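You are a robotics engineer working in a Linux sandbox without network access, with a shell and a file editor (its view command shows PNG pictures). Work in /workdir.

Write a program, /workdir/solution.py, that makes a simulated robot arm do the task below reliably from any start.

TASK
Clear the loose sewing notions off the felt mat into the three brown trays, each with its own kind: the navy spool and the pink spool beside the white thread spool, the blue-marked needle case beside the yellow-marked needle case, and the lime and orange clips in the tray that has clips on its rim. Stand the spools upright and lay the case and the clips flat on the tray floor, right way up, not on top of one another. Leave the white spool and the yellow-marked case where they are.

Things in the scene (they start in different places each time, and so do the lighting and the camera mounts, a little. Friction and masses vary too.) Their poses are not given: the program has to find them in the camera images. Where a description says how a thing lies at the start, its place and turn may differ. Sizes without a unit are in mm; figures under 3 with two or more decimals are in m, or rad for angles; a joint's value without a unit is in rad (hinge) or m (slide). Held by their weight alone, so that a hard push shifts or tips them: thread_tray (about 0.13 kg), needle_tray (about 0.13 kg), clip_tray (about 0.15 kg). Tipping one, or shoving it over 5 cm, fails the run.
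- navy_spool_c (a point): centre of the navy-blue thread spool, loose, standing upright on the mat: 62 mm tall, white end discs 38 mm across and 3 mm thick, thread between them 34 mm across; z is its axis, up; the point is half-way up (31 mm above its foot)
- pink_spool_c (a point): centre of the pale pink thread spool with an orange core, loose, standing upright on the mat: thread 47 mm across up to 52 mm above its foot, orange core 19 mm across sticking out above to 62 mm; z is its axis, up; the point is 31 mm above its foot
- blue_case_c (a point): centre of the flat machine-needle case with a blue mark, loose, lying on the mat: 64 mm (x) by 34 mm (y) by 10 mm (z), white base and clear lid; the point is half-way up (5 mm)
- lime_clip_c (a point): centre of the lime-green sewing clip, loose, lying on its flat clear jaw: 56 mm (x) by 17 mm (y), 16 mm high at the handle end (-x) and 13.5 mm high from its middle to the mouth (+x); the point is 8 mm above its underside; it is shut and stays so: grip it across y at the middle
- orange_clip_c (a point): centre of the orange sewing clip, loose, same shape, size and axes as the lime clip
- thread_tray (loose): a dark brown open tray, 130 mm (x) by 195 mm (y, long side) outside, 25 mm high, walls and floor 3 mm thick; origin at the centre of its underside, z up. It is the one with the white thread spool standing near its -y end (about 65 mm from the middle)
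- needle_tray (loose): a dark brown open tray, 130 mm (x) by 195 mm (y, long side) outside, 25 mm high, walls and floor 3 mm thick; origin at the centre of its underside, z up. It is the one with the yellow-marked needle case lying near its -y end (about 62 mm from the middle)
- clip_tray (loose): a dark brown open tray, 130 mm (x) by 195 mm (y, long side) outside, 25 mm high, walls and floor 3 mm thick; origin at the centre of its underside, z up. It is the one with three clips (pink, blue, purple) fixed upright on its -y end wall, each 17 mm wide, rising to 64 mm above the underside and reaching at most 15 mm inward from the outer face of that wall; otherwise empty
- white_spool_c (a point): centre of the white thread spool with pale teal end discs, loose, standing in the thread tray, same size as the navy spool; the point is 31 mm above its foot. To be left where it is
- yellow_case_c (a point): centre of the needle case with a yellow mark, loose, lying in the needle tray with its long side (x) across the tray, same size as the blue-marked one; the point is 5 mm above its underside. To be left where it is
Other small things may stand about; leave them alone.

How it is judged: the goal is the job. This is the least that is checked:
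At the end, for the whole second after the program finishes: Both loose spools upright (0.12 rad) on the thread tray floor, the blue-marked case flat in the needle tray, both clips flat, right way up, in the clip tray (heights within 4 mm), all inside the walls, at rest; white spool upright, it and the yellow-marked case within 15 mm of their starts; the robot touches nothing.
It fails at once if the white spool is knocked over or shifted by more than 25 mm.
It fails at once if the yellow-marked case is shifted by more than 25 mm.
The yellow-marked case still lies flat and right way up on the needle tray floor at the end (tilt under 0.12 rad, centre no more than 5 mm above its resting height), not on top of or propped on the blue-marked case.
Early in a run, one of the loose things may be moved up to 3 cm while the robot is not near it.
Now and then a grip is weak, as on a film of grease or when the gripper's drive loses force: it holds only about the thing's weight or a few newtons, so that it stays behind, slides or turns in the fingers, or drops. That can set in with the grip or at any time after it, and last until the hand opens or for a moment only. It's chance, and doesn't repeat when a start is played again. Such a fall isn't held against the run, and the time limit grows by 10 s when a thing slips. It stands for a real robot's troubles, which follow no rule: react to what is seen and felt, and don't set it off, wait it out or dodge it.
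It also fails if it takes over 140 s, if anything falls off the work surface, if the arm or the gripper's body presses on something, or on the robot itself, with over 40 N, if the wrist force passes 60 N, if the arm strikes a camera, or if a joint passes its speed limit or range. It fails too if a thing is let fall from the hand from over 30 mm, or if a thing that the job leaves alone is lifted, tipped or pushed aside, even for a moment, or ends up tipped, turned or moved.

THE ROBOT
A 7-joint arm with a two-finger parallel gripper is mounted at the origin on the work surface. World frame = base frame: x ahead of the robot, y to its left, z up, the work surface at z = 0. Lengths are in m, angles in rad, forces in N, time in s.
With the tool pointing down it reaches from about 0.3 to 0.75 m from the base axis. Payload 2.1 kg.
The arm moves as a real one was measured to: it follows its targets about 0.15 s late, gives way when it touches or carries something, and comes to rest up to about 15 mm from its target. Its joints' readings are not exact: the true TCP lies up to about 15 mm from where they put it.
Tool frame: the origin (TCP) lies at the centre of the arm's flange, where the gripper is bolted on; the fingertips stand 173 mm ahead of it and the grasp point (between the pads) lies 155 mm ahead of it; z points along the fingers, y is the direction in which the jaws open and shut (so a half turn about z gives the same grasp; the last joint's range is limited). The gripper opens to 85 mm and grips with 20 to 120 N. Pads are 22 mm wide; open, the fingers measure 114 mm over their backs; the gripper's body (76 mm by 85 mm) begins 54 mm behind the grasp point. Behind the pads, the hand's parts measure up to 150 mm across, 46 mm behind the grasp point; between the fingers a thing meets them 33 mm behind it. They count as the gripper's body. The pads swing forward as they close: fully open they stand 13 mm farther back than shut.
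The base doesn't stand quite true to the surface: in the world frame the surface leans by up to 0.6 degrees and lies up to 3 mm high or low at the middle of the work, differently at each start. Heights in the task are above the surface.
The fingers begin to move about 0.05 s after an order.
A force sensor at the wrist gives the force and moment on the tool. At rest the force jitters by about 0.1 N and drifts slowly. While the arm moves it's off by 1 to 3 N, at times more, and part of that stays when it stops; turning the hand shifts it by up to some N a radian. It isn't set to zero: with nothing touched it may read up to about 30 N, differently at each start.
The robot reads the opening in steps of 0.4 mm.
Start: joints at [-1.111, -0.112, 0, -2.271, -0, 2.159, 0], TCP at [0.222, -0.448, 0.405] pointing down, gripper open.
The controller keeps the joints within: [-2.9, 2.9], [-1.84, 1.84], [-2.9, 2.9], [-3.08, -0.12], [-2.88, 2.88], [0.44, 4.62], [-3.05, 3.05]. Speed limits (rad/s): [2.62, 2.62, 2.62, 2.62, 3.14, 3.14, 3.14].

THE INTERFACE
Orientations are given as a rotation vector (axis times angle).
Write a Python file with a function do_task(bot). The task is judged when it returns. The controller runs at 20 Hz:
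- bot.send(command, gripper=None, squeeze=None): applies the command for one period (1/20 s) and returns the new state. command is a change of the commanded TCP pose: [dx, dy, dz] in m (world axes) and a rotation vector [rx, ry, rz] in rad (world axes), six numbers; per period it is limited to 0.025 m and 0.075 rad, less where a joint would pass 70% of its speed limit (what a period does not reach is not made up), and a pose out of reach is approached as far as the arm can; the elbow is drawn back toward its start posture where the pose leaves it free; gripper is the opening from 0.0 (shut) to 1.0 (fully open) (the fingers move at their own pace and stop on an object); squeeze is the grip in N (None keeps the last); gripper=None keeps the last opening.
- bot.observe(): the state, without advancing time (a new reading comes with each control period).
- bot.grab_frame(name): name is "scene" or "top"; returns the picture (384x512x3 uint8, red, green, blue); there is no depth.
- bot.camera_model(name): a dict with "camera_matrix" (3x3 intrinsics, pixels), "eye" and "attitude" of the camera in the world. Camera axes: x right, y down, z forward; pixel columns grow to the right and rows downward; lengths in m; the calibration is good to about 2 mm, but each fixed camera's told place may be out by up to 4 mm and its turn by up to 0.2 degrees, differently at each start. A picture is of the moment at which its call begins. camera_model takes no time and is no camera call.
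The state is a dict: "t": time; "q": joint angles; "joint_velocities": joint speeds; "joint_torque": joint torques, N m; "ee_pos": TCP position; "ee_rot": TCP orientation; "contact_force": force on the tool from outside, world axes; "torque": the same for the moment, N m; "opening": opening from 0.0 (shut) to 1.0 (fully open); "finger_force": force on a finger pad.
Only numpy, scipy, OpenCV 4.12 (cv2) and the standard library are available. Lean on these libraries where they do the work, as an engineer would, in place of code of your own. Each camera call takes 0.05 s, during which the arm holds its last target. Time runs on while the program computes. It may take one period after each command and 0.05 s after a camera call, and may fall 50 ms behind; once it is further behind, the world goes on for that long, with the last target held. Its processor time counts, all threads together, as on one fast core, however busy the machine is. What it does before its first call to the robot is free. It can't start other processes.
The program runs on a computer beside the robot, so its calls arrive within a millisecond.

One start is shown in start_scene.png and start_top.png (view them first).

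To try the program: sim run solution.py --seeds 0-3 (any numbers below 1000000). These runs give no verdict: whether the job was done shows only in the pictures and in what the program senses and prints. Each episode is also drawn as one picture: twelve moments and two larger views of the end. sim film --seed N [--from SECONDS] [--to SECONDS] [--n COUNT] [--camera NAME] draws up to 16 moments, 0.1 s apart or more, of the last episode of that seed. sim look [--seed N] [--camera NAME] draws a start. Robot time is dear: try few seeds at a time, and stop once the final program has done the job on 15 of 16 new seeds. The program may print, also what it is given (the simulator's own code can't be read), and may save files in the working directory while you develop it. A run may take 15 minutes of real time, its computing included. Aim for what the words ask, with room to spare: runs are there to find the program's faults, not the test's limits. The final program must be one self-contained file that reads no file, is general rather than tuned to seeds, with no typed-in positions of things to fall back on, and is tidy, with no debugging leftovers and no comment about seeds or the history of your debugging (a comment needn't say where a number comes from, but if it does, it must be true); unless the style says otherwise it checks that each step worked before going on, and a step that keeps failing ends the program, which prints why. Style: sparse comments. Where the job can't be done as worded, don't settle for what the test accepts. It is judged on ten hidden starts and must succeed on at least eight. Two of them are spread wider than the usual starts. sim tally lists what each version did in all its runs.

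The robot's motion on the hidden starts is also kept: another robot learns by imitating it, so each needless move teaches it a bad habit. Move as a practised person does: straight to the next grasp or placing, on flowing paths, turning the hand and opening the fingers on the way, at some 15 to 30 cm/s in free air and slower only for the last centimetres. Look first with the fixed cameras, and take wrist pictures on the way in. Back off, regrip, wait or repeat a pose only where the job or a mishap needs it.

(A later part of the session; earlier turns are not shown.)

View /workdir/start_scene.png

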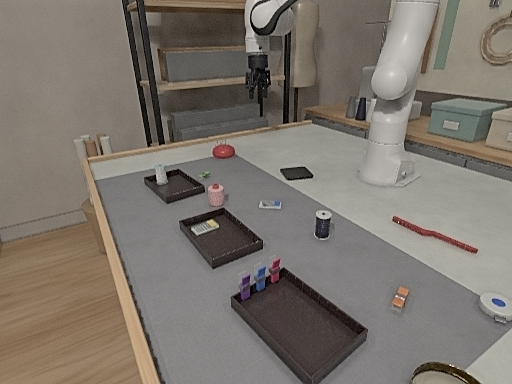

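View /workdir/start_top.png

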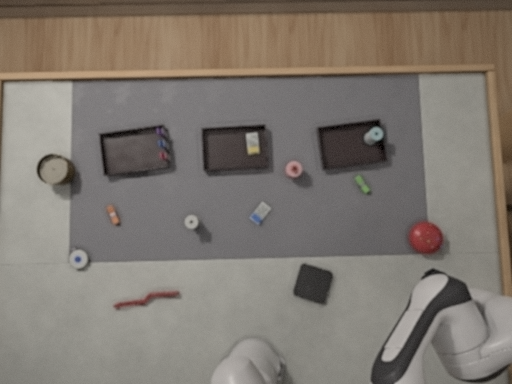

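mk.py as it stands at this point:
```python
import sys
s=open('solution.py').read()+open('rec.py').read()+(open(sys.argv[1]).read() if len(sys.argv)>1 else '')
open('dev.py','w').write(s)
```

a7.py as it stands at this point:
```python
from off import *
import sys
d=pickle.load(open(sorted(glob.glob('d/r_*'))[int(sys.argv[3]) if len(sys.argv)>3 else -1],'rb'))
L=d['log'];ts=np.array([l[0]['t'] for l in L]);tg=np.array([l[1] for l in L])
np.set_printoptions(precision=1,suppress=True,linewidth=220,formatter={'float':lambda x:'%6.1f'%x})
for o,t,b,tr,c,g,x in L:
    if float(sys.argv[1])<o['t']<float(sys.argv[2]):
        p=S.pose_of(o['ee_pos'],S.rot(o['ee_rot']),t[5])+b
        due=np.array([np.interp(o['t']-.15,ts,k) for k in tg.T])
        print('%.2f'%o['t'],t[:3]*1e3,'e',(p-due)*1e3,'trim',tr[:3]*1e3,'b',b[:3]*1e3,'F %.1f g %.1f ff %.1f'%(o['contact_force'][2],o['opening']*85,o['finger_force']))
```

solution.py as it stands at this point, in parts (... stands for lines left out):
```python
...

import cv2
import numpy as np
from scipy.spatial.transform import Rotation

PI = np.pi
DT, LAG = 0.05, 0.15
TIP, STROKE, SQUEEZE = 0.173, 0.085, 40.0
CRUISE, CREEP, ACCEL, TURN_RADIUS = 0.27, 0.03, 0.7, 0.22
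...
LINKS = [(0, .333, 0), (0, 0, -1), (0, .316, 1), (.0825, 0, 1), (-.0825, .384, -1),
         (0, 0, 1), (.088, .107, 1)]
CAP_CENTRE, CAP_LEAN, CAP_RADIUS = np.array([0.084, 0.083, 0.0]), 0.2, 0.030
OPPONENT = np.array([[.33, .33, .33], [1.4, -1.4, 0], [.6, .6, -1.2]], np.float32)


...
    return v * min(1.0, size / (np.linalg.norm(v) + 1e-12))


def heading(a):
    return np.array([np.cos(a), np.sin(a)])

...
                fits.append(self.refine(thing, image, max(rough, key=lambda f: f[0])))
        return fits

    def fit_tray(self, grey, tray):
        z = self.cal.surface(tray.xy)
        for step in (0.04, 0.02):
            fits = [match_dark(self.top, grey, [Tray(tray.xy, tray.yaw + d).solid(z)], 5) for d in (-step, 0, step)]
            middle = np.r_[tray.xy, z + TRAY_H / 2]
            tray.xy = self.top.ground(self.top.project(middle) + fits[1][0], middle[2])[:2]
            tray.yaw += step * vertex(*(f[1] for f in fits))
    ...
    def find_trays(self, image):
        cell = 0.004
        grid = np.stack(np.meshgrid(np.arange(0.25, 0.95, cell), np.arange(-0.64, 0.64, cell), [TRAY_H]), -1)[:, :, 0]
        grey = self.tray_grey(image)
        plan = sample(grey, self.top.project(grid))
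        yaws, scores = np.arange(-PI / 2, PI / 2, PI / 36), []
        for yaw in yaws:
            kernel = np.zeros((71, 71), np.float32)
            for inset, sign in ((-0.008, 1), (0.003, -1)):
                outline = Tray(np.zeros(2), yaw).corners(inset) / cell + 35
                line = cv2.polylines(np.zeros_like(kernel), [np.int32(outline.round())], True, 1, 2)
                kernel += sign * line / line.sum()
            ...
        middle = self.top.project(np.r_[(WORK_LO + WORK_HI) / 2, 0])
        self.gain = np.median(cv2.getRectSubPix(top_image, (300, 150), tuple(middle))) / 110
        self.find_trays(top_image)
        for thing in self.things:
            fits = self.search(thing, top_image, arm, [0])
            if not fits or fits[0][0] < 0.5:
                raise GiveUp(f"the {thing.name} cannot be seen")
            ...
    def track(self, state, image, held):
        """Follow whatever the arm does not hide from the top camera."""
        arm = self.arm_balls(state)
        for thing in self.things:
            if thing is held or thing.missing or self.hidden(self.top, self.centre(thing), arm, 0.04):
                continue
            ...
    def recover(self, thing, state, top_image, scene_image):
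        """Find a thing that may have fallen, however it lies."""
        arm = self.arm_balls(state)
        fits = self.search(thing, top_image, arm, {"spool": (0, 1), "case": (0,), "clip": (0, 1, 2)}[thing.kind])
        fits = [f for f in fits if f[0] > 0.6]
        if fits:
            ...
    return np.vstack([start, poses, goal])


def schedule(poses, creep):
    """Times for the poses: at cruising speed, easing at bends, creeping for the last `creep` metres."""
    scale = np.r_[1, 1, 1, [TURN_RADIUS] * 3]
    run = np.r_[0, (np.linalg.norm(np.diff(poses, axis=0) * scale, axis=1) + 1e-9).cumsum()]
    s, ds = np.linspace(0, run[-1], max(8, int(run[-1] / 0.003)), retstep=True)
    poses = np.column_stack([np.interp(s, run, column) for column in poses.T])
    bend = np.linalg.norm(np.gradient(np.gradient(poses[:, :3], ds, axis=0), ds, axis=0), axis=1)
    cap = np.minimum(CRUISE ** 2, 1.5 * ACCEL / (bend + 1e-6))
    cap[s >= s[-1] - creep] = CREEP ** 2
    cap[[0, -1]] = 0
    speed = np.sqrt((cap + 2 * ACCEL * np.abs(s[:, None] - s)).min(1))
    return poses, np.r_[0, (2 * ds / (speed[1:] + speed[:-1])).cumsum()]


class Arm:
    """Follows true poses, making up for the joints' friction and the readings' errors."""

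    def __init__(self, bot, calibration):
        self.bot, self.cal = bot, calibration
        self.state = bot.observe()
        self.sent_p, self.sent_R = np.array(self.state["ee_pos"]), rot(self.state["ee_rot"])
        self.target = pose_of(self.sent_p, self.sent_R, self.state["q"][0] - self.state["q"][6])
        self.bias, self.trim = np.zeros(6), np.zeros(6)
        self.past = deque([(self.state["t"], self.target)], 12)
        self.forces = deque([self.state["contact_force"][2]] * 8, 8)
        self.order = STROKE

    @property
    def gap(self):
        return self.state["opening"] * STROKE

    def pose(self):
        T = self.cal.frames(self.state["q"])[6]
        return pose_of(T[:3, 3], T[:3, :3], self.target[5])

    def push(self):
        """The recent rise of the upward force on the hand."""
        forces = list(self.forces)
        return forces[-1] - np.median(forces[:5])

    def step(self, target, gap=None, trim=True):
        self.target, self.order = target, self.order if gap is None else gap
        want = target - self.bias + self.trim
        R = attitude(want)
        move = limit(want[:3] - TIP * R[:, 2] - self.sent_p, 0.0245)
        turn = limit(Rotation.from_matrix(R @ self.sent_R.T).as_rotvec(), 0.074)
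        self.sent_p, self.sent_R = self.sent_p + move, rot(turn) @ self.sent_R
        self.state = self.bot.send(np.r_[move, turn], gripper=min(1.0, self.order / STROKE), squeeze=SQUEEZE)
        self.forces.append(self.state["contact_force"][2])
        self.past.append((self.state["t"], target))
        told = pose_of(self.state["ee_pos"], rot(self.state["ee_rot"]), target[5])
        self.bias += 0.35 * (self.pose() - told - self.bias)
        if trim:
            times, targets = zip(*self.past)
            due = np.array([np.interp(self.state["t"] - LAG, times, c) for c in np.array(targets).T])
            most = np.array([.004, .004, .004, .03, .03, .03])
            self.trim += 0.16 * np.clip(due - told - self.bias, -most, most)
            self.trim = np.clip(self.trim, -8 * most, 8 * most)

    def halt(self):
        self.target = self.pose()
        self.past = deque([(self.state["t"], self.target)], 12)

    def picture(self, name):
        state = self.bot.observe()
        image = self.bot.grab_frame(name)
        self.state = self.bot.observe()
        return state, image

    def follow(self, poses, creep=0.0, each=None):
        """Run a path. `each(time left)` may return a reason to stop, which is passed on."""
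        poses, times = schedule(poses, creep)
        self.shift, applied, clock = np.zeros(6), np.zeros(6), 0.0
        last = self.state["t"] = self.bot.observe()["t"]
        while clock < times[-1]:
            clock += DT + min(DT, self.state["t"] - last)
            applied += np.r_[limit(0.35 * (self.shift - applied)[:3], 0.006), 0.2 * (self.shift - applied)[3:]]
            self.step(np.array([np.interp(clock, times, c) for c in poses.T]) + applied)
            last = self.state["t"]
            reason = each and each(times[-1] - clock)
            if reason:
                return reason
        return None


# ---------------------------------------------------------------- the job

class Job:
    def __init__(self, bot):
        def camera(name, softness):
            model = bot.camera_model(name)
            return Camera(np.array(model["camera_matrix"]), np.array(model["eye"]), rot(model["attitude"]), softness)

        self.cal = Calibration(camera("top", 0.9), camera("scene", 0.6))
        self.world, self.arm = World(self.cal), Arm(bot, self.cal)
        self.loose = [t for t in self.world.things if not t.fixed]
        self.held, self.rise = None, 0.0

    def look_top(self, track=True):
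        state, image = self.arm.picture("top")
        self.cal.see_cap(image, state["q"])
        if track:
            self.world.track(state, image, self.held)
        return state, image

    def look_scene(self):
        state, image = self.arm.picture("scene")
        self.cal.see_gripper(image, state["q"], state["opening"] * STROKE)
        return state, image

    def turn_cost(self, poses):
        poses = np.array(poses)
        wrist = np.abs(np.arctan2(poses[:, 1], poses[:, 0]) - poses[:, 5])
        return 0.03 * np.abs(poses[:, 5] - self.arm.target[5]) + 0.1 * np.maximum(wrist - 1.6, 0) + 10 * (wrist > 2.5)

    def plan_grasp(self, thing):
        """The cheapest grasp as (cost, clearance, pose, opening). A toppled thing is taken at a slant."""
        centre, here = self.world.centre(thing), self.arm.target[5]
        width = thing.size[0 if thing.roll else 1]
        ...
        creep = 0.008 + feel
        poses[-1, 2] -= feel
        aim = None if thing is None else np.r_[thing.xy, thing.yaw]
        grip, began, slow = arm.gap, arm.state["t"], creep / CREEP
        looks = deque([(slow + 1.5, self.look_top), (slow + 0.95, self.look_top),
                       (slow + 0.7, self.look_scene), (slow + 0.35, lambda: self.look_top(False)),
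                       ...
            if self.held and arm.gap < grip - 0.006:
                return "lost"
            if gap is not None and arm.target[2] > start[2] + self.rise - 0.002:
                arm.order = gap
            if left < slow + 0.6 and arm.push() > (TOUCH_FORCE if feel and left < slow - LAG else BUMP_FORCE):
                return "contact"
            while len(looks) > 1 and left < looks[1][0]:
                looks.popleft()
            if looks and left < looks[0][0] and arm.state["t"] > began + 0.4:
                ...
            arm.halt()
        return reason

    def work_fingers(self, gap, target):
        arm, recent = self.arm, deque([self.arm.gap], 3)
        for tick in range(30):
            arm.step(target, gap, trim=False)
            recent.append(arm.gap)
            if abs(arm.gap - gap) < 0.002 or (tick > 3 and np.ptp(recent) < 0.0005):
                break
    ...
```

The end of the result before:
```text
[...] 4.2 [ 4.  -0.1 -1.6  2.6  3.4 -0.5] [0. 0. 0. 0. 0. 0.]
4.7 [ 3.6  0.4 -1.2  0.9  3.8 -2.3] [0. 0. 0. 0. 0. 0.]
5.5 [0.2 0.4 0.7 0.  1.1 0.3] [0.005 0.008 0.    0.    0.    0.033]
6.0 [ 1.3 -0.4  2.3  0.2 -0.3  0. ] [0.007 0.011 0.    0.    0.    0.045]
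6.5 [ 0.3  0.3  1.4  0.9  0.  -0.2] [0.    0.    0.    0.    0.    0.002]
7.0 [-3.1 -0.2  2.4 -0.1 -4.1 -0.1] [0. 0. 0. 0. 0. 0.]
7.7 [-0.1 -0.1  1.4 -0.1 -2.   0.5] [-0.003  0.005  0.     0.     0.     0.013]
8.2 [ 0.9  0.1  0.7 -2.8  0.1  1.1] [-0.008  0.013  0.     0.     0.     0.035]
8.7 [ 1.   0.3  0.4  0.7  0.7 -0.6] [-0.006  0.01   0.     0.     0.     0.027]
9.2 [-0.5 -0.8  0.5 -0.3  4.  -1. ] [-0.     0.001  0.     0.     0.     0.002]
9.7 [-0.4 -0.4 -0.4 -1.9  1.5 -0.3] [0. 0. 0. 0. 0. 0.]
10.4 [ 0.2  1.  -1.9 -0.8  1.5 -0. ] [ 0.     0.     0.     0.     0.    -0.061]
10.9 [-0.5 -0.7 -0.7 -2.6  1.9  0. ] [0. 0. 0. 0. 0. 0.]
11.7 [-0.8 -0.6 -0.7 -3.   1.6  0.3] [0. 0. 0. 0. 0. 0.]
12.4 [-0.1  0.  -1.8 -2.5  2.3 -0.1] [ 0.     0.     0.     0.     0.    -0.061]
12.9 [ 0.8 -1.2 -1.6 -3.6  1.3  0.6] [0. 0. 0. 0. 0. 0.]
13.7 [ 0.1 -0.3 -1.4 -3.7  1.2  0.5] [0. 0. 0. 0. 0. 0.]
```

```bash
cd /workdir; cat > p.py <<'E'
exec(open('p1.py').read())
rep("DT, LAG = 0.05, 0.15","DT, LAG = 0.05, 0.085")
rep("from scipy.spatial","from scipy.ndimage import gaussian_filter1d\nfrom scipy.spatial")
rep("OPPONENT = np","""# How the arm yields, fitted to its recorded motion: per joint, and at the flange.
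JOINT_SPRING = np.array([40, 30, 50, 25, 35, 25, 10.0])
JOINT_DAMPING = np.array([7, 6, 3, 6.3, 2.6, 1.5, 0.95])
JOINT_INERTIA = np.array([0.3, 0.4, 0, 0, 0.03, 0.06, 0])
JOINT_FRICTION = np.array([1.0, 1.2, 0.8, 0.5, 0.7, 0.75, 0.4])
TOOL_SPRING, TOOL_DAMPING, TOOL_MASS = np.repeat([[720, 16], [18, 1.8], [4.0, 0]], 3, axis=1)
OPPONENT = np""")
a=s.index("def schedule(");b=s.index("# ---------------------------------------------------------------- the job")
s=s[:a]+'''def schedule(poses, creep):
    """Time a path: cruise, ease at bends, creep for the last `creep` metres.

    Returns times and, for each, the pose with its velocity and acceleration.
    """
    scale = np.r_[1, 1, 1, [TURN_RADIUS] * 3]
    run = np.r_[0, (np.linalg.norm(np.diff(poses, axis=0) * scale, axis=1) + 1e-9).cumsum()]
    s, ds = np.linspace(0, run[-1], max(8, int(run[-1] / 0.003)), retstep=True)
    poses = interpolate(s, run, poses)
    bend = np.linalg.norm(np.gradient(np.gradient(poses[:, :3], ds, axis=0), ds, axis=0), axis=1)
    cap = np.minimum(CRUISE ** 2, 1.2 * ACCEL / (bend + 1e-6))
    cap[s >= s[-1] - creep] = CREEP ** 2
    cap[[0, -1]] = 0
    speed = np.sqrt((cap + 2 * ACCEL * np.abs(s[:, None] - s)).min(1))
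    due = np.r_[0, (2 * ds / (speed[1:] + speed[:-1])).cumsum()] + DT
    tick = DT / 2
    times = np.arange(0, due[-1] + 2 * DT, tick)
    poses = gaussian_filter1d(interpolate(times, due, poses), 2.5, axis=0, mode="nearest")
    velocity = np.gradient(poses, tick, axis=0)
    return times, np.c_[poses, velocity, np.gradient(velocity, tick, axis=0)]


class Arm:
    """Follows true poses, making up for the arm's lag and friction and the readings' errors."""

    def __init__(self, bot, calibration):
        self.bot, self.cal = bot, calibration
        self.state = bot.observe()
        self.sent_p, self.sent_R = np.array(self.state["ee_pos"]), rot(self.state["ee_rot"])
        self.target = pose_of(self.sent_p, self.sent_R, self.state["q"][0] - self.state["q"][6])
        self.bias, self.trim, self.error, self.shift = np.zeros((4, 6))
        self.rubbing = np.zeros(7)
        self.past = deque([(self.state["t"], self.target)], 12)
        self.forces = deque([self.state["contact_force"][2]] * 8, 8)
        self.order = STROKE

    @property
    def gap(self):
        return self.state["opening"] * STROKE

    def pose(self):
        T = self.cal.frames(self.state["q"])[6]
        return pose_of(T[:3, 3], T[:3, :3], self.target[5])

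    def push(self):
        """The recent rise of the upward force on the hand."""
        forces = list(self.forces)
        return forces[-1] - np.median(forces[:5])

    def lead(self, pose, velocity, acceleration):
        """How far ahead the flange must be ordered for the hand to move as wanted."""
        frames = np.array(link_frames(self.state["q"], np.eye(4)))
        axes, origins = frames[:, :3, 2], frames[:, :3, 3]
        J = np.c_[np.cross(axes, origins[6] - origins), axes].T
        inverse, R = np.linalg.pinv(J, 0.01), attitude(pose)

        def twist(rate):
            spin = Rotation.from_matrix(attitude(pose + 1e-3 * rate) @ R.T).as_rotvec() * 1e3
            return np.r_[rate[:3] - np.cross(spin, TIP * R[:, 2]), spin]

        v, a = twist(velocity), twist(acceleration)
        self.rubbing += 0.6 * (np.tanh(inverse @ twist(velocity + 1.5 * self.error) / 0.03) - self.rubbing)
        torque = (JOINT_DAMPING * (inverse @ v) + JOINT_INERTIA * (inverse @ a) + JOINT_FRICTION * self.rubbing
                  + J.T @ (TOOL_DAMPING * v + TOOL_MASS * a))
        return J @ np.linalg.solve(np.diag(JOINT_SPRING) + J.T * TOOL_SPRING @ J, torque)

    def step(self, target, velocity=np.zeros(6), acceleration=np.zeros(6), trim=True):
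        self.target = target
        want = target - self.bias + self.trim + 0.3 * self.error
        R, lead = attitude(want), self.lead(target, velocity, acceleration)
        move = limit(want[:3] - TIP * R[:, 2] + lead[:3] - self.sent_p, 0.0245)
        turn = limit(Rotation.from_matrix(rot(lead[3:]) @ R @ self.sent_R.T).as_rotvec(), 0.074)
        self.sent_p, self.sent_R = self.sent_p + move, rot(turn) @ self.sent_R
        self.state = self.bot.send(np.r_[move, turn], gripper=min(1.0, self.order / STROKE), squeeze=SQUEEZE)
        self.forces.append(self.state["contact_force"][2])
        self.past.append((self.state["t"], target))
        told = pose_of(self.state["ee_pos"], rot(self.state["ee_rot"]), target[5])
        self.bias += 0.35 * (self.pose() - told - self.bias)
        times, targets = zip(*self.past)
        due = interpolate(self.state["t"] - LAG, times, np.array(targets))
        most = np.array([.005, .005, .005, .03, .03, .03])
        self.error = trim * np.clip(due - told - self.bias, -most, most)
        self.trim = np.clip(self.trim + 0.12 * self.error, -10 * most, 10 * most)

    def halt(self):
        self.target, self.error = self.pose(), np.zeros(6)
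        self.past = deque([(self.state["t"], self.target)], 12)

    def picture(self, name):
        state = self.bot.observe()
        image = self.bot.grab_frame(name)
        self.state = self.bot.observe()
        return state, image

    def follow(self, poses, creep=0.0, watch=None, looks=()):
        """Run a path. `looks` are (time left, call); `watch(time left)` may give a reason to stop."""
        times, motion = schedule(poses, creep)
        looks = deque(look for look in looks if look[0] < times[-1] - 0.3)
        self.shift, applied, clock = np.zeros(6), np.zeros(6), 0.0
        while clock < times[-1]:
            clock += DT
            looking = bool(looks) and times[-1] - clock < looks[0][0]
            applied += np.r_[limit(0.35 * (self.shift - applied)[:3], 0.006), 0.2 * (self.shift - applied)[3:]]
            pose, velocity, acceleration = interpolate(clock + looking * DT / 2, times, motion).reshape(3, 6)
            self.step(pose + applied, velocity, acceleration)
            reason = watch and watch(times[-1] - clock)
            if reason:
                self.halt()
                return reason
            if looking:
                self.past[-1] = (self.state["t"] + DT / 2, self.target)
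                looks.popleft()[1]()
                clock += DT
        return None


'''+s[b:]
rep("def heading(a):",'''def interpolate(x, xs, rows):
    return np.array([np.interp(x, xs, column) for column in rows.T]).T


def heading(a):''')
a=s.index("        grip, began, slow = arm.gap");b=s.index("    def work_fingers")
s=s[:a]+'''        grip, slow = arm.gap, creep / CREEP + 0.15
        self.cal.loosen()

        def watch(left):
            if self.held and arm.gap < grip - 0.006:
                return "lost"
            if gap is not None and arm.target[2] > start[2] + self.rise - 0.002:
                arm.order = gap
            if left < slow + 0.6 and arm.push() > (TOUCH_FORCE if feel and left < slow - LAG else BUMP_FORCE):
                return "contact"
            if thing is not None:
                turned = 0 if thing.stands() else wrap(thing.yaw - aim[2], PI)
                arm.shift = np.r_[thing.xy - aim[:2], 0, 0, 0, turned]
            return None

        looks = [(1.6, self.look_top), (1.0, self.look_top), (0.7, self.look_scene),
                 (0.4, lambda: self.look_top(False)), (0.2, self.look_scene)]
        return arm.follow(poses, creep, watch, [(slow + t, look) for t, look in looks])

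'''+s[b:]
rep("""        for tick in range(30):
            arm.step(target, gap, trim=False)
""","""        arm.order = gap
        for tick in range(30):
            arm.step(target, trim=False)
""")
rep("""        for thing in self.things:
            if thing is held""","""        grey = self.tray_grey(image)
        for tray in self.trays:
            solid = tray.solid(self.cal.surface(tray.xy))
            if not any(self.hidden(self.top, p, arm, 0.04) for p in solid[4:]):
                self.fit_tray(grey, tray, (0.02,), 12)
        for thing in self.things:
            if thing is held""")
rep("def fit_tray(self, grey, tray):","def fit_tray(self, grey, tray, steps=(0.04, 0.02), reach=5):")
rep("""        for step in (0.04, 0.02):
            fits = [match_dark(self.top, grey, [Tray(tray.xy, tray.yaw + d).solid(z)], 5) for d in (-step, 0, step)]
""","""        for step in steps:
            fits = [match_dark(self.top, grey, [Tray(tray.xy, tray.yaw + d).solid(z)], reach)
                    for d in (-step, 0, step)]
""")
rep("""(0,), "clip": (0, 1, 2)}""","""(0,), "clip": (0,)}""")
open('solution.py','w').write(s)
E
python3 p.py; sed -i 's/o\[.t.\]-.15/o["t"]-S.LAG/' a7.py; python3 mk.py; sim run dev.py --seeds 1; python3 a7.py 0 7.5
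```

```text
seed 1: ran (28.87 s, 0.38 s of it while the program computed)
  peaks (forces smoothed over 0.04 s; joint_speed as a share of its limit): {'wrist_N': 28.13, 'joint_speed': 0.42}
  printed:
       travel contact [ 1.6  0.3 -2.7  1.2 -1.1 -0. ]
    3.5 pick orange clip True roll 0 gap 15.7 err [ 3.8 -3.8] z 0.8
       4.9 saw navy spool score 0.89 roll 0 moved [ -9.  -18.5] turned 0.00
       travel contact [-0.3 -0.1 -8.8 -0.7  1.   0.4]
    7.3 place orange clip True
       travel None [ 2.1  0.3  0.  -0.5 -2.4  5.8]
    10.1 pick pink spool True roll 0 gap 46.0 err [ 1.6 -1.5] z 16.0
       travel contact [ 1.   1.5 -3.   3.4 -2.2  1.8]
    12.8 place pink spool True
       13.4 saw orange clip score 0.91 roll 0 moved [-3.2  1.4] turned 0.03
       travel None [-0.9  0.9 -0.1  0.4  0.9  0.2]
    15.2 pick navy spool True roll 0 gap 33.1 err [ 0.5 -0.6] z 17.7
       16.0 saw pink spool score 0.94 roll 0 moved [-0.9 -0.5] turned 0.00
       travel contact [ 1.   0.4 -5.6 -3.  -1.4  0.2]
    17.8 place navy spool True
       travel contact [ 0.6 -0.3 -5.   0.8 -0.7 -0.7]
    20.7 pick blue case True roll 0 gap 32.4 err [3.5 0.4] z -0.0
       travel contact [-1.1 -0.9 -3.6 -7.3  0.5 -1.1]
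    24.5 place blue case True
       25.3 saw navy spool score 0.95 roll 0 moved [ 0.  -1.8] turned 0.00
       25.9 saw blue case score 0.93 roll 0 moved [-5.3  6.2] turned -0.02
       travel contact [-1.   0.4  0.5  4.5  3.4  0. ]
    27.5 pick lime clip True roll 0 gap 15.7 err [1.2 2.5] z 1.2
    stopped: there is no room for the lime clip in its tray
seed 1 drawn, picture: /workdir/pics/film_17_1.png
1 run
0.47 [ 222.1 -446.9  230.9] e [  -0.5   -0.7    0.4   -0.0    0.0   -0.1] trim [   0.0    0.0    0.0] b [   0.0    0.0    0.0] F -6.0 g 85.2 ff 0.0
0.53 [ 222.9 -445.8  230.2] e [  -0.5   -0.9    0.3   -0.0    0.1   -0.1] trim [   0.1    0.1   -0.0] b [  -0.1   -0.3   -0.0] F -5.5 g 85.2 ff 0.0
0.57 [ 224.3 -443.9  229.1] e [  -0.6   -0.8    0.0    0.8    0.7    0.8] trim [   0.1    0.2   -0.1] b [  -0.1   -0.5   -0.1] F -4.7 g 79.5 ff 0.0
0.62 [ 226.5 -440.8  227.2] e [  -0.8   -0.5   -0.6    3.3    2.3    1.9] trim [   0.2    0.3   -0.1] b [  -0.1   -0.6   -0.1] F -5.6 g 72.7 ff 0.0
0.68 [ 229.5 -436.4  224.7] e [  -0.6    0.0   -1.4    5.9    4.2    2.4] trim [   0.3    0.4    0.0] b [  -0.1   -0.7   -0.1] F -5.9 g 65.9 ff 0.0
0.72 [ 233.4 -430.9  221.4] e [  -0.1    0.3   -2.2    7.1    5.7    2.7] trim [   0.4    0.4    0.2] b [  -0.2   -0.7   -0.1] F -7.0 g 58.8 ff 0.0
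0.78 [ 238.0 -424.4  217.6] e [   0.5    0.4   -2.7    7.0    6.6    3.5] trim [   0.4    0.4    0.4] b [  -0.2   -0.8   -0.1] F -6.9 g 51.3 ff 0.0
0.82 [ 243.2 -417.1  213.3] e [   0.9    0.3   -2.8    5.8    7.2    5.4] trim [   0.3    0.3    0.8] b [  -0.2   -0.8   -0.1] F -6.1 g 47.0 ff 0.0
0.88 [ 248.7 -409.3  208.7] e [   1.0    0.1   -2.5    3.9    7.4    3.9] trim [   0.2    0.3    1.1] b [  -0.2   -0.8   -0.1] F -5.8 g 47.0 ff 0.0
0.93 [ 254.3 -401.4  204.0] e [   0.8   -0.0   -1.8    1.7    7.4    2.6] trim [   0.1    0.3    1.4] b [  -0.2   -0.8   -0.1] F -6.5 g 47.0 ff 0.0
0.97 [ 259.7 -393.7  199.5] e [   0.4   -0.1   -0.9   -0.2    6.7    1.9] trim [  -0.0    0.3    1.6] b [  -0.2   -0.8   -0.1] F -6.3 g 47.0 ff 0.0
1.02 [ 265.0 -386.3  195.1] e [  -0.0    0.0   -0.1   -1.5    5.3    1.5] trim [  -0.1    0.3    1.7] b [  -0.2   -0.8   -0.1] F -5.9 g 47.0 ff 0.0
1.07 [ 272.5 -375.7  188.9] e [  -0.4    0.3    0.6   -2.1    3.8    1.1] trim [  -0.1    0.3    1.7] b [  -0.2   -0.8   -0.1] F -5.3 g 47.0 ff 0.0
1.18 [ 279.7 -365.5  182.9] e [  -2.3   -1.3    2.4   -2.0    0.9  -12.8] trim [  -0.0    0.2    1.7] b [  -0.2   -0.8   -0.1] F -7.2 g 47.0 ff 0.0
1.23 [ 284.3 -359.0  179.0] e [  -1.1    0.6    1.3   -2.0    0.3   -7.9] trim [  -0.0    0.1    1.6] b [  -0.2   -0.8   -0.1] F -5.9 g 47.0 ff 0.0
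1.27 [ 288.9 -352.6  175.2] e [  -0.6    1.1    0.7   -2.4   -0.1   -1.4] trim [   0.0   -0.2    1.5] b [  -0.2   -0.8   -0.1] F -5.1 g 47.0 ff 0.0
1.32 [ 293.4 -346.3  171.5] e [  -0.9    0.8    0.7   -2.5   -0.6   -1.7] trim [   0.1   -0.3    1.4] b [  -0.2   -0.8   -0.1] F -5.5 g 47.0 ff 0.0
1.38 [ 297.8 -340.0  167.8] e [  -1.1    0.6    0.9   -2.8   -0.9   -1.4] trim [   0.2   -0.4    1.3] b [  -0.2   -0.8   -0.1] F -5.4 g 47.0 ff 0.0
1.43 [ 302.2 -333.8  164.1] e [  -1.2    0.6    1.2   -3.1   -1.2   -1.0] trim [   0.3   -0.5    1.2] b [  -0.2   -0.8   -0.1] F -6.4 g 47.0 ff 0.0
1.48 [ 306.5 -327.7  160.5] e [  -1.2    0.6    1.5   -3.5   -1.5   -0.5] trim [   0.5   -0.5    1.1] b [  -0.2   -0.8   -0.1] F -5.5 g 47.0 ff 0.0
1.52 [ 310.8 -321.6  156.9] e [  -1.1    0.7    1.8   -3.8   -1.7   -0.1] trim [   0.6   -0.6    0.9] b [  -0.2   -0.8   -0.1] F -5.3 g 47.0 ff 0.0
1.57 [ 315.2 -315.4  153.3] e [  -0.9    0.7    1.9   -3.9   -1.8    0.2] trim [   0.7   -0.7    0.7] b [  -0.2   -0.8   -0.1] F -6.5 g 47.0 ff 0.0
1.62 [ 319.5 -309.3  149.6] e [  -0.6    0.6    1.6   -3.5   -1.6    0.4] trim [   0.9   -0.8    0.5] b [  -0.2   -0.8   -0.1] F -6.2 g 47.0 ff 0.0
1.68 [ 326.0 -300.1  144.0] e [  -0.3    0.4    1.1   -2.8   -1.3    0.5] trim [   0.9   -0.8    0.3] b [  -0.2   -0.8   -0.1] F -5.6 g 47.0 ff 0.0
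1.77 [ 332.6 -290.8  138.0] e [  -1.4   -2.3    1.1   -1.0   -0.4  -14.5] trim [   1.0   -0.9    0.1] b [  -0.2   -0.8   -0.2] F -6.1 g 47.0 ff 0.0
1.82 [ 336.9 -284.7  133.7] e [  -0.5    1.9   -1.8    1.4    1.6   -5.9] trim [   0.9   -1.3    0.4] b [  -0.4    2.2   -1.6] F -4.9 g 47.0 ff 0.0
1.88 [ 341.2 -278.5  129.1] e [  -0.2    4.1   -3.4    2.6    2.6    2.1] trim [   0.9   -1.9    0.8] b [  -0.6    4.2   -2.5] F -4.9 g 47.0 ff 0.0
1.93 [ 345.6 -272.4  124.0] e [  -0.2    3.8   -3.3    2.7    2.0    1.7] trim [   1.0   -2.5    1.3] b [  -0.8    5.5   -3.1] F -5.7 g 47.0 ff 0.0
1.98 [ 352.0 -263.4  115.5] e [  -0.1    2.3   -2.2    2.0    0.1    0.4] trim [   1.0   -3.0    1.7] b [  -0.9    6.3   -3.5] F -5.5 g 47.0 ff 0.0
2.08 [ 358.2 -254.5  105.5] e [  -1.1   -4.4    3.5    0.6   -4.7  -17.6] trim [   1.0   -3.4    2.0] b [  -1.0    6.9   -3.7] F -5.5 g 47.0 ff 0.0
2.12 [ 362.2 -248.9   97.9] e [  -0.5   -4.0    3.2    2.3   -4.8  -12.8] trim [   1.0   -3.2    1.9] b [  -1.3    7.4   -4.1] F -5.0 g 47.0 ff 0.0
2.17 [ 365.9 -243.6   89.4] e [  -0.2   -3.8    3.0    3.8   -5.4   -9.0] trim [   1.0   -2.9    1.7] b [  -1.6    7.7   -4.3] F -4.8 g 47.0 ff 0.0
2.23 [ 369.2 -238.9   80.1] e [  -0.4   -3.9    3.4    4.6   -5.3   -9.9] trim [   1.1   -2.5    1.4] b [  -1.8    8.0   -4.5] F -4.9 g 47.0 ff 0.0
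2.27 [ 373.0 -233.5   64.8] e [  -0.4   -3.3    3.4    4.1   -4.3   -9.3] trim [   1.1   -2.0    1.0] b [  -2.0    8.1   -4.6] F -4.2 g 47.0 ff 0.0
2.38 [ 375.3 -230.4   48.7] e [  -0.7   -2.5    6.4    0.5   -2.0  -13.4] trim [   1.2   -1.6    0.6] b [  -2.1    8.2   -4.6] F -5.1 g 47.0 ff 0.0
2.42 [ 375.9 -229.4   38.5] e [   0.1   -0.2    3.4    0.9   -0.3   -4.9] trim [   1.2   -1.5    0.3] b [  -2.3    8.4   -4.6] F -6.1 g 47.0 ff 0.0
2.48 [ 376.2 -229.0   25.5] e [   0.6    0.8    1.6    0.8   -0.6    0.2] trim [   1.2   -1.5    0.2] b [  -2.4    8.5   -4.6] F -6.2 g 47.0 ff 0.0
2.58 [ 376.3 -229.0   16.2] e [   0.5    1.6    3.7    1.0   -2.4    0.2] trim [   1.1   -1.6   -0.0] b [  -2.6    8.6   -4.5] F -6.9 g 47.0 ff 0.0
2.62 [ 376.3 -229.0   12.0] e [  -0.2    1.4    0.5    1.6   -2.5   -0.4] trim [   1.1   -1.9   -0.1] b [  -2.7    8.7   -4.5] F -6.3 g 47.0 ff 0.0
2.67 [ 376.3 -229.0    9.2] e [  -0.7    0.8   -0.9    2.0   -2.7   -1.7] trim [   1.1   -2.0   -0.1] b [  -2.8    8.8   -4.4] F -6.1 g 47.0 ff 0.0
2.73 [ 376.3 -229.0    7.1] e [  -0.8   -0.1   -1.6    2.1   -2.6   -3.0] trim [   1.2   -2.1    0.1] b [  -2.8    8.9   -4.4] F -6.4 g 47.0 ff 0.0
2.77 [ 376.3 -229.0    5.5] e [  -0.7   -0.9   -2.1    2.1   -2.4   -3.6] trim [   1.3   -2.1    0.2] b [  -2.9    9.0   -4.3] F -5.8 g 47.0 ff 0.0
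2.83 [ 376.3 -229.0    4.0] e [  -0.2   -1.4   -2.2    2.1   -2.3   -3.6] trim [   1.4   -2.0    0.5] b [  -2.9    9.0   -4.3] F -5.9 g 47.0 ff 0.0
2.88 [ 376.3 -229.0    2.5] e [   0.4   -1.4   -2.0    2.1   -2.1   -3.0] trim [   1.4   -1.9    0.8] b [  -2.9    9.1   -4.3] F -6.0 g 47.0 ff 0.0
2.92 [ 376.3 -229.0    1.0] e [   1.0   -1.0   -1.5    2.1   -1.9   -2.1] trim [   1.3   -1.7    1.0] b [  -2.9    9.1   -4.2] F -5.6 g 47.0 ff 0.0
2.98 [ 376.3 -229.0   -0.5] e [   1.4   -0.4   -0.8    1.9   -1.7   -1.2] trim [   1.2   -1.6    1.2] b [  -2.9    9.1   -4.2] F -5.8 g 47.0 ff 0.0
3.02 [ 376.3 -229.0   -2.0] e [   1.5    0.1   -0.1    1.6   -1.4   -0.5] trim [   1.1   -1.5    1.3] b [  -2.9    9.2   -4.2] F -5.4 g 47.0 ff 0.0
3.08 [ 376.3 -229.0   -3.5] e [   1.5    0.4    0.5    1.2   -1.1   -0.0] trim [   0.9   -1.6    1.3] b [  -2.9    9.2   -4.2] F 0.2 g 47.0 ff 3.3
3.12 [ 376.3 -228.5    2.1] e [   1.6    0.3    1.9    0.2   -1.3   -0.1] trim [   0.7   -1.6    1.2] b [  -2.9    9.2   -4.2] F 1.7 g 47.0 ff 3.5
3.17 [ 376.3 -228.5    2.1] e [   2.1   -1.5    1.3   -3.6   -4.5   -0.9] trim [   0.7   -1.6    1.2] b [  -3.5    9.2   -4.8] F 0.1 g 41.3 ff 2.7
3.23 [ 376.3 -228.5    2.1] e [   2.9   -3.7   -2.0   -7.6   -7.9   -2.8] trim [   0.7   -1.6    1.2] b [  -3.8    9.2   -5.2] F -3.0 g 33.9 ff 1.3
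3.27 [ 376.3 -228.5    2.1] e [   3.5   -4.5   -1.7   -8.6   -9.0   -3.2] trim [   0.7   -1.6    1.2] b [  -4.0    9.2   -5.5] F -2.8 g 26.4 ff 1.7
3.33 [ 376.3 -228.5    2.1] e [   3.7   -4.6   -1.5   -8.9   -9.5   -3.0] trim [   0.7   -1.6    1.2] b [  -4.2    9.2   -5.7] F -3.0 g 18.9 ff 1.4
3.38 [ 376.3 -228.5    2.1] e [   3.9   -4.6   -1.2   -9.3   -9.9   -2.5] trim [   0.7   -1.6    1.2] b [  -4.2    9.2   -5.8] F -5.2 g 15.7 ff 41.9
3.42 [ 376.3 -228.5    2.1] e [   3.9   -4.3   -1.3   -9.2   -9.7   -2.0] trim [   0.7   -1.6    1.2] b [  -4.3    9.2   -5.9] F -5.1 g 15.7 ff 42.1
3.48 [ 376.3 -228.5    2.1] e [   3.9   -4.3   -1.4   -9.1   -9.6   -1.8] trim [   0.7   -1.6    1.2] b [  -4.3    9.2   -6.0] F -5.0 g 15.7 ff 42.2
3.52 [ 376.3 -228.5    3.0] e [   3.9   -4.3   -1.4   -9.1   -9.5   -1.8] trim [   0.7   -1.6    1.2] b [  -4.4    9.2   -6.0] F -4.7 g 15.7 ff 42.2
3.58 [ 376.3 -228.5    4.4] e [   3.9   -4.3   -1.7   -9.1   -9.5   -1.8] trim [   0.2   -1.1    1.4] b [  -4.4    9.2   -6.0] F -5.2 g 15.7 ff 42.1
3.62 [ 376.3 -228.5    7.1] e [   3.6   -4.2   -2.5   -8.7   -8.4   -1.8] trim [  -0.2   -0.6    1.6] b [  -4.4    9.2   -6.0] F -6.7 g 15.7 ff 41.9
3.67 [ 376.3 -228.5   11.4] e [   2.5   -3.7   -3.1   -6.3   -4.3   -1.7] trim [  -0.7   -0.1    1.9] b [  -4.4    9.2   -6.0] F -7.2 g 15.7 ff 41.9
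3.73 [ 376.3 -228.5   17.5] e [   1.2   -3.4   -3.4   -3.5   -0.3   -1.3] trim [  -1.0    0.4    2.3] b [  -4.4    9.2   -6.0] F -7.8 g 15.7 ff 41.9
3.77 [ 376.4 -228.5   25.3] e [   0.2   -3.4   -3.3   -1.4    2.4   -0.8] trim [  -1.1    0.8    2.7] b [  -4.4    9.2   -6.0] F -7.4 g 15.7 ff 41.9
3.83 [ 376.7 -228.4   34.8] e [  -0.3   -3.5   -2.8   -0.2    3.8   -0.5] trim [  -1.1    1.2    3.1] b [  -4.4    9.2   -6.1] F -7.7 g 15.7 ff 41.9
3.88 [ 377.2 -228.4   45.7] e [  -0.5   -3.7   -1.9   -0.0    4.0   -0.3] trim [  -1.1    1.6    3.4] b [  -4.4    9.1   -6.1] F -7.9 g 15.7 ff 41.9
3.92 [ 378.2 -228.2   57.6] e [  -0.3   -3.6   -0.9   -0.5    3.7   -0.4] trim [  -1.1    2.1    3.7] b [  -4.4    9.0   -6.1] F -8.0 g 15.7 ff 41.9
3.98 [ 379.7 -228.0   69.9] e [   0.0   -3.1    0.1   -1.2    3.0    2.4] trim [  -1.0    2.5    3.8] b [  -4.3    9.0   -6.2] F -7.6 g 15.7 ff 41.9
4.03 [ 381.9 -227.7   81.8] e [   0.1   -1.8    0.8   -1.9    1.9    3.9] trim [  -1.0    2.9    3.8] b [  -4.3    8.9   -6.2] F -6.3 g 15.7 ff 41.9
4.08 [ 384.6 -227.3   93.2] e [  -0.1    0.1    1.2   -3.0    1.2    4.4] trim [  -1.0    3.1    3.7] b [  -4.3    8.8   -6.3] F -5.8 g 15.7 ff 41.9
4.12 [ 388.0 -226.8  103.7] e [  -0.2    1.9    1.7   -4.0    0.6    4.5] trim [  -1.0    3.1    3.5] b [  -4.2    8.6   -6.4] F -5.3 g 15.7 ff 41.9
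4.17 [ 392.0 -226.2  113.5] e [  -0.3    3.3    2.1   -5.0   -0.1    4.2] trim [  -1.0    2.9    3.4] b [  -4.2    8.5   -6.5] F -5.2 g 15.7 ff 41.9
4.22 [ 396.5 -225.5  122.4] e [  -0.4    3.8    2.4   -5.7   -0.9    3.6] trim [  -1.0    2.5    3.1] b [  -4.2    8.4   -6.5] F -5.9 g 15.7 ff 41.9
4.28 [ 401.7 -224.7  130.4] e [  -0.6    3.5    2.6   -6.1   -1.7    2.9] trim [  -1.0    2.1    2.8] b [  -4.1    8.3   -6.6] F -5.4 g 15.7 ff 41.9
4.33 [ 407.3 -223.9  137.5] e [  -0.9    2.6    2.5   -6.2   -2.1    2.2] trim [  -0.9    1.7    2.5] b [  -4.1    8.2   -6.7] F -5.2 g 15.7 ff 41.9
4.38 [ 413.4 -223.0  143.7] e [  -1.3    1.2    2.2   -6.2   -1.9    1.8] trim [  -0.8    1.4    2.2] b [  -4.0    8.1   -6.8] F -3.9 g 15.7 ff 41.9
4.42 [ 420.0 -222.0  149.0] e [  -1.6   -0.1    1.9   -5.9   -1.5    1.4] trim [  -0.6    1.2    2.0] b [  -4.0    8.0   -6.8] F -4.7 g 15.7 ff 41.9
4.47 [ 427.1 -220.9  153.6] e [  -2.0   -0.9    1.9   -5.4   -1.2    1.2] trim [  -0.4    1.2    1.8] b [  -3.9    8.0   -6.9] F -5.0 g 15.7 ff 41.9
4.53 [ 434.7 -219.8  157.3] e [  -2.0   -1.2    1.9   -4.6   -1.2    1.2] trim [  -0.2    1.4    1.6] b [  -3.9    7.9   -6.9] F -4.9 g 15.7 ff 41.9
4.58 [ 442.8 -218.6  160.3] e [  -1.5   -1.0    1.8   -3.3   -1.3    1.2] trim [   0.0    1.5    1.3] b [  -3.8    7.9   -7.0] F -4.3 g 15.7 ff 41.9
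4.62 [ 451.3 -217.4  162.6] e [  -0.8   -0.4    1.6   -1.3   -1.4    1.3] trim [   0.2    1.6    1.1] b [  -3.8    7.9   -7.0] F -5.1 g 15.7 ff 41.9
4.67 [ 459.9 -216.1  164.1] e [   0.0    0.4    1.2    1.1   -1.5    1.2] trim [   0.3    1.7    0.9] b [  -3.7    7.8   -7.1] F -5.8 g 15.7 ff 41.9
4.72 [ 468.7 -214.8  165.0] e [   0.7    1.3    0.8    4.0   -1.7    0.8] trim [   0.3    1.6    0.8] b [  -3.7    7.8   -7.1] F -4.7 g 15.7 ff 41.9
4.78 [ 477.4 -213.5  165.4] e [   1.3    2.1    0.3    7.2   -1.9    0.1] trim [   0.2    1.5    0.7] b [  -3.7    7.8   -7.2] F -5.3 g 15.7 ff 41.9
4.83 [ 486.1 -212.2  165.6] e [   1.6    2.5   -0.0    9.7   -1.9   -0.4] trim [   0.0    1.2    0.7] b [  -3.7    7.8   -7.2] F -6.2 g 15.7 ff 41.9
4.88 [ 499.0 -210.3  165.7] e [   1.6    2.4   -0.3   10.8   -1.6   -0.7] trim [  -0.1    0.9    0.7] b [  -3.7    7.9   -7.3] F -5.4 g 15.7 ff 41.9
4.97 [ 511.8 -208.4  165.7] e [  -1.7    1.3   -0.3   10.0   -0.9   13.9] trim [  -0.3    0.6    0.7] b [  -3.7    7.9   -7.3] F -4.8 g 15.7 ff 41.9
5.03 [ 520.4 -207.1  165.7] e [   0.0    1.5   -0.4    9.4    0.5    8.7] trim [  -0.6    0.4    0.7] b [  -3.6    7.9   -7.3] F -5.7 g 15.7 ff 41.9
5.08 [ 528.9 -205.8  165.7] e [   0.8    1.6   -0.6    9.2    1.4    1.5] trim [  -0.8    0.2    0.8] b [  -3.6    7.9   -7.3] F -6.2 g 15.7 ff 41.9
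5.12 [ 537.4 -204.6  165.7] e [   0.4    1.5   -0.5    8.3    1.5    1.7] trim [  -0.9    0.0    0.9] b [  -3.6    7.9   -7.4] F -5.6 g 15.7 ff 41.9
5.17 [ 546.0 -203.3  165.7] e [   0.4    1.7   -0.3    7.4    1.2    1.5] trim [  -0.9   -0.2    0.9] b [  -3.6    7.9   -7.4] F -5.8 g 15.7 ff 41.9
5.22 [ 554.5 -202.0  165.7] e [   0.4    1.8   -0.0    6.5    0.8    1.2] trim [  -1.0   -0.4    1.0] b [  -3.6    7.9   -7.4] F -5.7 g 15.7 ff 41.9
5.28 [ 563.2 -200.7  165.7] e [   0.4    1.8    0.3    5.5    0.5    0.9] trim [  -1.0   -0.6    1.0] b [  -3.5    7.9   -7.5] F -6.2 g 15.7 ff 41.9
5.33 [ 571.8 -199.4  165.6] e [   0.3    1.6    0.5    4.6    0.4    0.5] trim [  -1.1   -0.8    0.9] b [  -3.5    7.9   -7.5] F -5.3 g 15.7 ff 41.9
5.38 [ 580.6 -198.1  165.5] e [   0.1    1.1    0.6    3.7    0.5    0.1] trim [  -1.1   -1.0    0.9] b [  -3.5    7.9   -7.5] F -7.1 g 15.7 ff 41.9
5.42 [ 589.4 -196.8  165.0] e [  -0.1    0.5    0.6    3.1    0.7   -0.4] trim [  -1.1   -1.1    0.8] b [  -3.5    7.9   -7.6] F -6.8 g 15.7 ff 41.9
5.47 [ 602.7 -194.9  163.5] e [  -0.3   -0.0    0.5    2.6    1.0   -0.7] trim [  -1.1   -1.2    0.8] b [  -3.5    7.9   -7.6] F -5.8 g 15.7 ff 41.9
5.58 [ 615.9 -192.9  160.3] e [  -3.6   -1.1    1.0    2.4    0.9   12.6] trim [  -1.1   -1.2    0.7] b [  -3.5    8.0   -7.7] F -5.4 g 15.7 ff 41.9
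5.62 [ 624.4 -191.6  157.1] e [  -1.9   -0.9    0.1    2.2    2.1    7.2] trim [  -1.1   -1.1    0.7] b [  -3.6    7.8   -8.2] F -5.5 g 15.7 ff 41.9
5.67 [ 632.5 -190.4  153.1] e [  -1.1   -0.8   -0.8    2.3    3.1    0.5] trim [  -1.0   -1.0    0.8] b [  -3.7    7.7   -8.6] F -5.8 g 15.7 ff 41.9
5.72 [ 640.0 -189.3  148.3] e [  -1.3   -0.9   -0.7    1.7    3.2    0.4] trim [  -0.9   -0.9    0.9] b [  -3.7    7.6   -8.8] F -6.0 g 15.7 ff 41.9
5.78 [ 646.9 -188.3  142.5] e [  -1.0   -0.9   -0.3    0.4    1.7    0.1] trim [  -0.7   -0.8    1.0] b [  -3.8    7.5   -9.0] F -5.7 g 15.7 ff 41.9
5.83 [ 656.2 -186.9  132.2] e [  -0.5   -0.8    0.2   -1.2    0.1   -0.4] trim [  -0.6   -0.7    1.1] b [  -3.8    7.5   -9.1] F -5.4 g 15.7 ff 41.9
5.92 [ 664.0 -185.8  119.8] e [  -3.3   -0.4    3.7   -3.3    3.4    9.9] trim [  -0.5   -0.6    1.1] b [  -3.8    7.5   -9.2] F -6.6 g 15.7 ff 41.9
5.97 [ 668.4 -185.1  110.5] e [  -3.1    0.3    1.2   -3.0    8.8    4.8] trim [  -0.4   -0.6    1.1] b [  -4.2    7.6  -10.3] F -6.0 g 15.7 ff 41.9
6.03 [ 672.2 -184.5  100.2] e [  -3.2    0.5   -0.4   -3.7   11.4    0.0] trim [  -0.1   -0.7    1.3] b [  -4.5    7.7  -11.0] F -5.4 g 15.7 ff 41.9
6.08 [ 675.3 -184.1   89.0] e [  -3.3    0.2   -0.1   -5.0   11.3    0.3] trim [   0.3   -0.7    1.4] b [  -4.7    7.8  -11.5] F -4.4 g 15.7 ff 41.9
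6.12 [ 678.6 -183.6   70.9] e [  -3.1   -0.3    0.5   -6.7    9.6    0.8] trim [   0.7   -0.8    1.4] b [  -4.9    7.8  -11.8] F -5.4 g 15.7 ff 41.9
6.22 [ 680.5 -183.3   53.0] e [  -3.0   -1.2    6.4   -9.5    5.0    8.3] trim [   1.1   -0.7    1.4] b [  -5.0    7.9  -12.1] F -5.6 g 15.7 ff 41.9
6.28 [ 681.0 -183.2   42.1] e [  -2.6   -1.3    3.4  -10.1    4.3    3.6] trim [   1.4   -0.6    1.3] b [  -5.3    7.9  -12.3] F -5.8 g 15.7 ff 41.9
6.33 [ 681.3 -183.2   28.7] e [  -2.4   -1.2    1.9  -10.3    3.0    2.8] trim [   1.7   -0.5    1.1] b [  -5.5    8.0  -12.5] F -6.9 g 15.7 ff 41.9
6.42 [ 681.4 -183.2   19.0] e [  -2.5   -0.5    4.2   -7.9    1.2    5.0] trim [   2.0   -0.3    0.9] b [  -5.6    8.0  -12.6] F -6.5 g 15.7 ff 41.9
6.47 [ 681.4 -183.2   14.7] e [  -2.7   -0.3    1.0   -6.6    0.7    4.4] trim [   2.4   -0.3    0.8] b [  -5.9    8.1  -12.7] F -7.6 g 15.7 ff 41.9
6.53 [ 681.4 -183.2   11.7] e [  -2.4   -0.2   -0.4   -5.4    0.2    3.8] trim [   2.7   -0.2    0.8] b [  -6.1    8.1  -12.7] F -6.8 g 15.7 ff 41.9
6.58 [ 681.4 -183.2    9.6] e [  -2.0   -0.1   -0.7   -4.5   -0.0    3.2] trim [   3.0   -0.2    0.9] b [  -6.2    8.2  -12.8] F -6.3 g 15.7 ff 41.9
6.62 [ 681.4 -183.2    7.9] e [  -1.4   -0.1   -0.9   -3.7   -0.0    2.6] trim [   3.3   -0.2    1.0] b [  -6.4    8.2  -12.8] F -6.5 g 15.7 ff 41.9
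6.67 [ 681.4 -183.2    6.4] e [  -0.7   -0.2   -0.8   -3.0    0.2    2.0] trim [   3.4   -0.2    1.1] b [  -6.4    8.3  -12.8] F -6.2 g 15.7 ff 41.9
6.72 [ 681.4 -183.2    4.9] e [  -0.2   -0.3   -0.4   -2.6    0.3    1.6] trim [   3.5   -0.2    1.2] b [  -6.5    8.3  -12.8] F -5.5 g 15.7 ff 41.9
6.78 [ 681.4 -183.2    3.4] e [   0.2   -0.4    0.1   -2.2    0.4    1.3] trim [   3.6   -0.2    1.2] b [  -6.6    8.3  -12.8] F -5.9 g 15.7 ff 41.9
6.83 [ 681.4 -183.2    1.9] e [   0.3   -0.4    0.5   -1.8    1.0    1.1] trim [   3.5   -0.1    1.2] b [  -6.6    8.3  -12.8] F -5.7 g 15.7 ff 41.9
6.88 [ 681.4 -183.2    0.4] e [   0.1   -0.3    0.9   -1.4    1.9    1.0] trim [   3.5   -0.1    1.1] b [  -6.6    8.3  -12.8] F -5.7 g 15.7 ff 41.9
6.92 [ 681.4 -183.2   -1.1] e [  -0.2   -0.2    1.1   -1.1    2.4    0.9] trim [   3.5   -0.0    1.0] b [  -6.6    8.4  -12.8] F -5.8 g 15.7 ff 41.9
6.97 [ 681.4 -183.2   -2.5] e [  -0.3   -0.1    1.2   -0.9    2.5    0.8] trim [   3.5   -0.0    0.9] b [  -6.7    8.4  -12.8] F -5.6 g 15.7 ff 41.9
7.03 [ 681.4 -183.2   -3.8] e [  -0.4   -0.1    1.1   -0.8    2.4    0.7] trim [   3.6   -0.0    0.8] b [  -6.7    8.4  -12.8] F -5.6 g 15.7 ff 41.9
7.08 [ 681.4 -183.2   -4.8] e [  -0.5   -0.1    0.8   -0.7    2.1    0.5] trim [   3.6   -0.0    0.6] b [  -6.7    8.4  -12.8] F -5.3 g 15.7 ff 41.9
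7.12 [ 681.4 -183.2   -5.7] e [  -0.2   -0.1    1.0   -0.8    1.0    0.4] trim [   3.7    0.0    0.5] b [  -6.7    8.4  -12.8] F 3.0 g 15.7 ff 43.3
7.17 [ 681.1 -183.2   -3.1] e [   0.4   -0.3    2.4   -1.1   -0.6    0.2] trim [   3.7    0.0    0.4] b [  -6.7    8.4  -12.8] F -5.3 g 15.7 ff 41.9
7.22 [ 681.1 -183.2   -3.1] e [   0.3   -0.3    1.9   -0.6   -0.4   -0.2] trim [   3.7    0.0    0.4] b [  -6.7    8.4  -12.8] F -6.0 g 21.7 ff 0.0
7.28 [ 681.1 -183.2   -3.1] e [   0.3   -0.2   -0.3    0.0   -0.6   -0.6] trim [   3.7    0.0    0.4] b [  -6.8    8.4  -12.8] F -6.2 g 28.9 ff 0.0
7.33 [ 681.1 -183.2   -3.1] e [   0.3   -0.3   -0.3   -0.1   -0.6   -0.6] trim [   3.7    0.0    0.4] b [  -6.8    8.4  -12.8] F -5.4 g 31.7 ff 0.0
7.38 [ 681.1 -183.2   -2.2] e [   0.3   -0.3   -0.2   -0.1   -0.7   -0.7] trim [   3.7    0.0    0.4] b [  -6.8    8.4  -12.8] F -6.0 g 31.7 ff 0.0
7.42 [ 681.1 -183.2   -0.8] e [   0.4   -0.4   -0.5   -0.1   -0.7   -0.7] trim [   3.7    0.1    0.5] b [  -6.8    8.4  -12.8] F -5.8 g 31.7 ff 0.0
7.47 [ 681.1 -183.2    1.9] e [   0.6   -0.4   -1.3   -0.3   -1.3   -0.7] trim [   3.6    0.1    0.5] b [  -6.8    8.4  -12.8] F -5.8 g 31.7 ff 0.0
```

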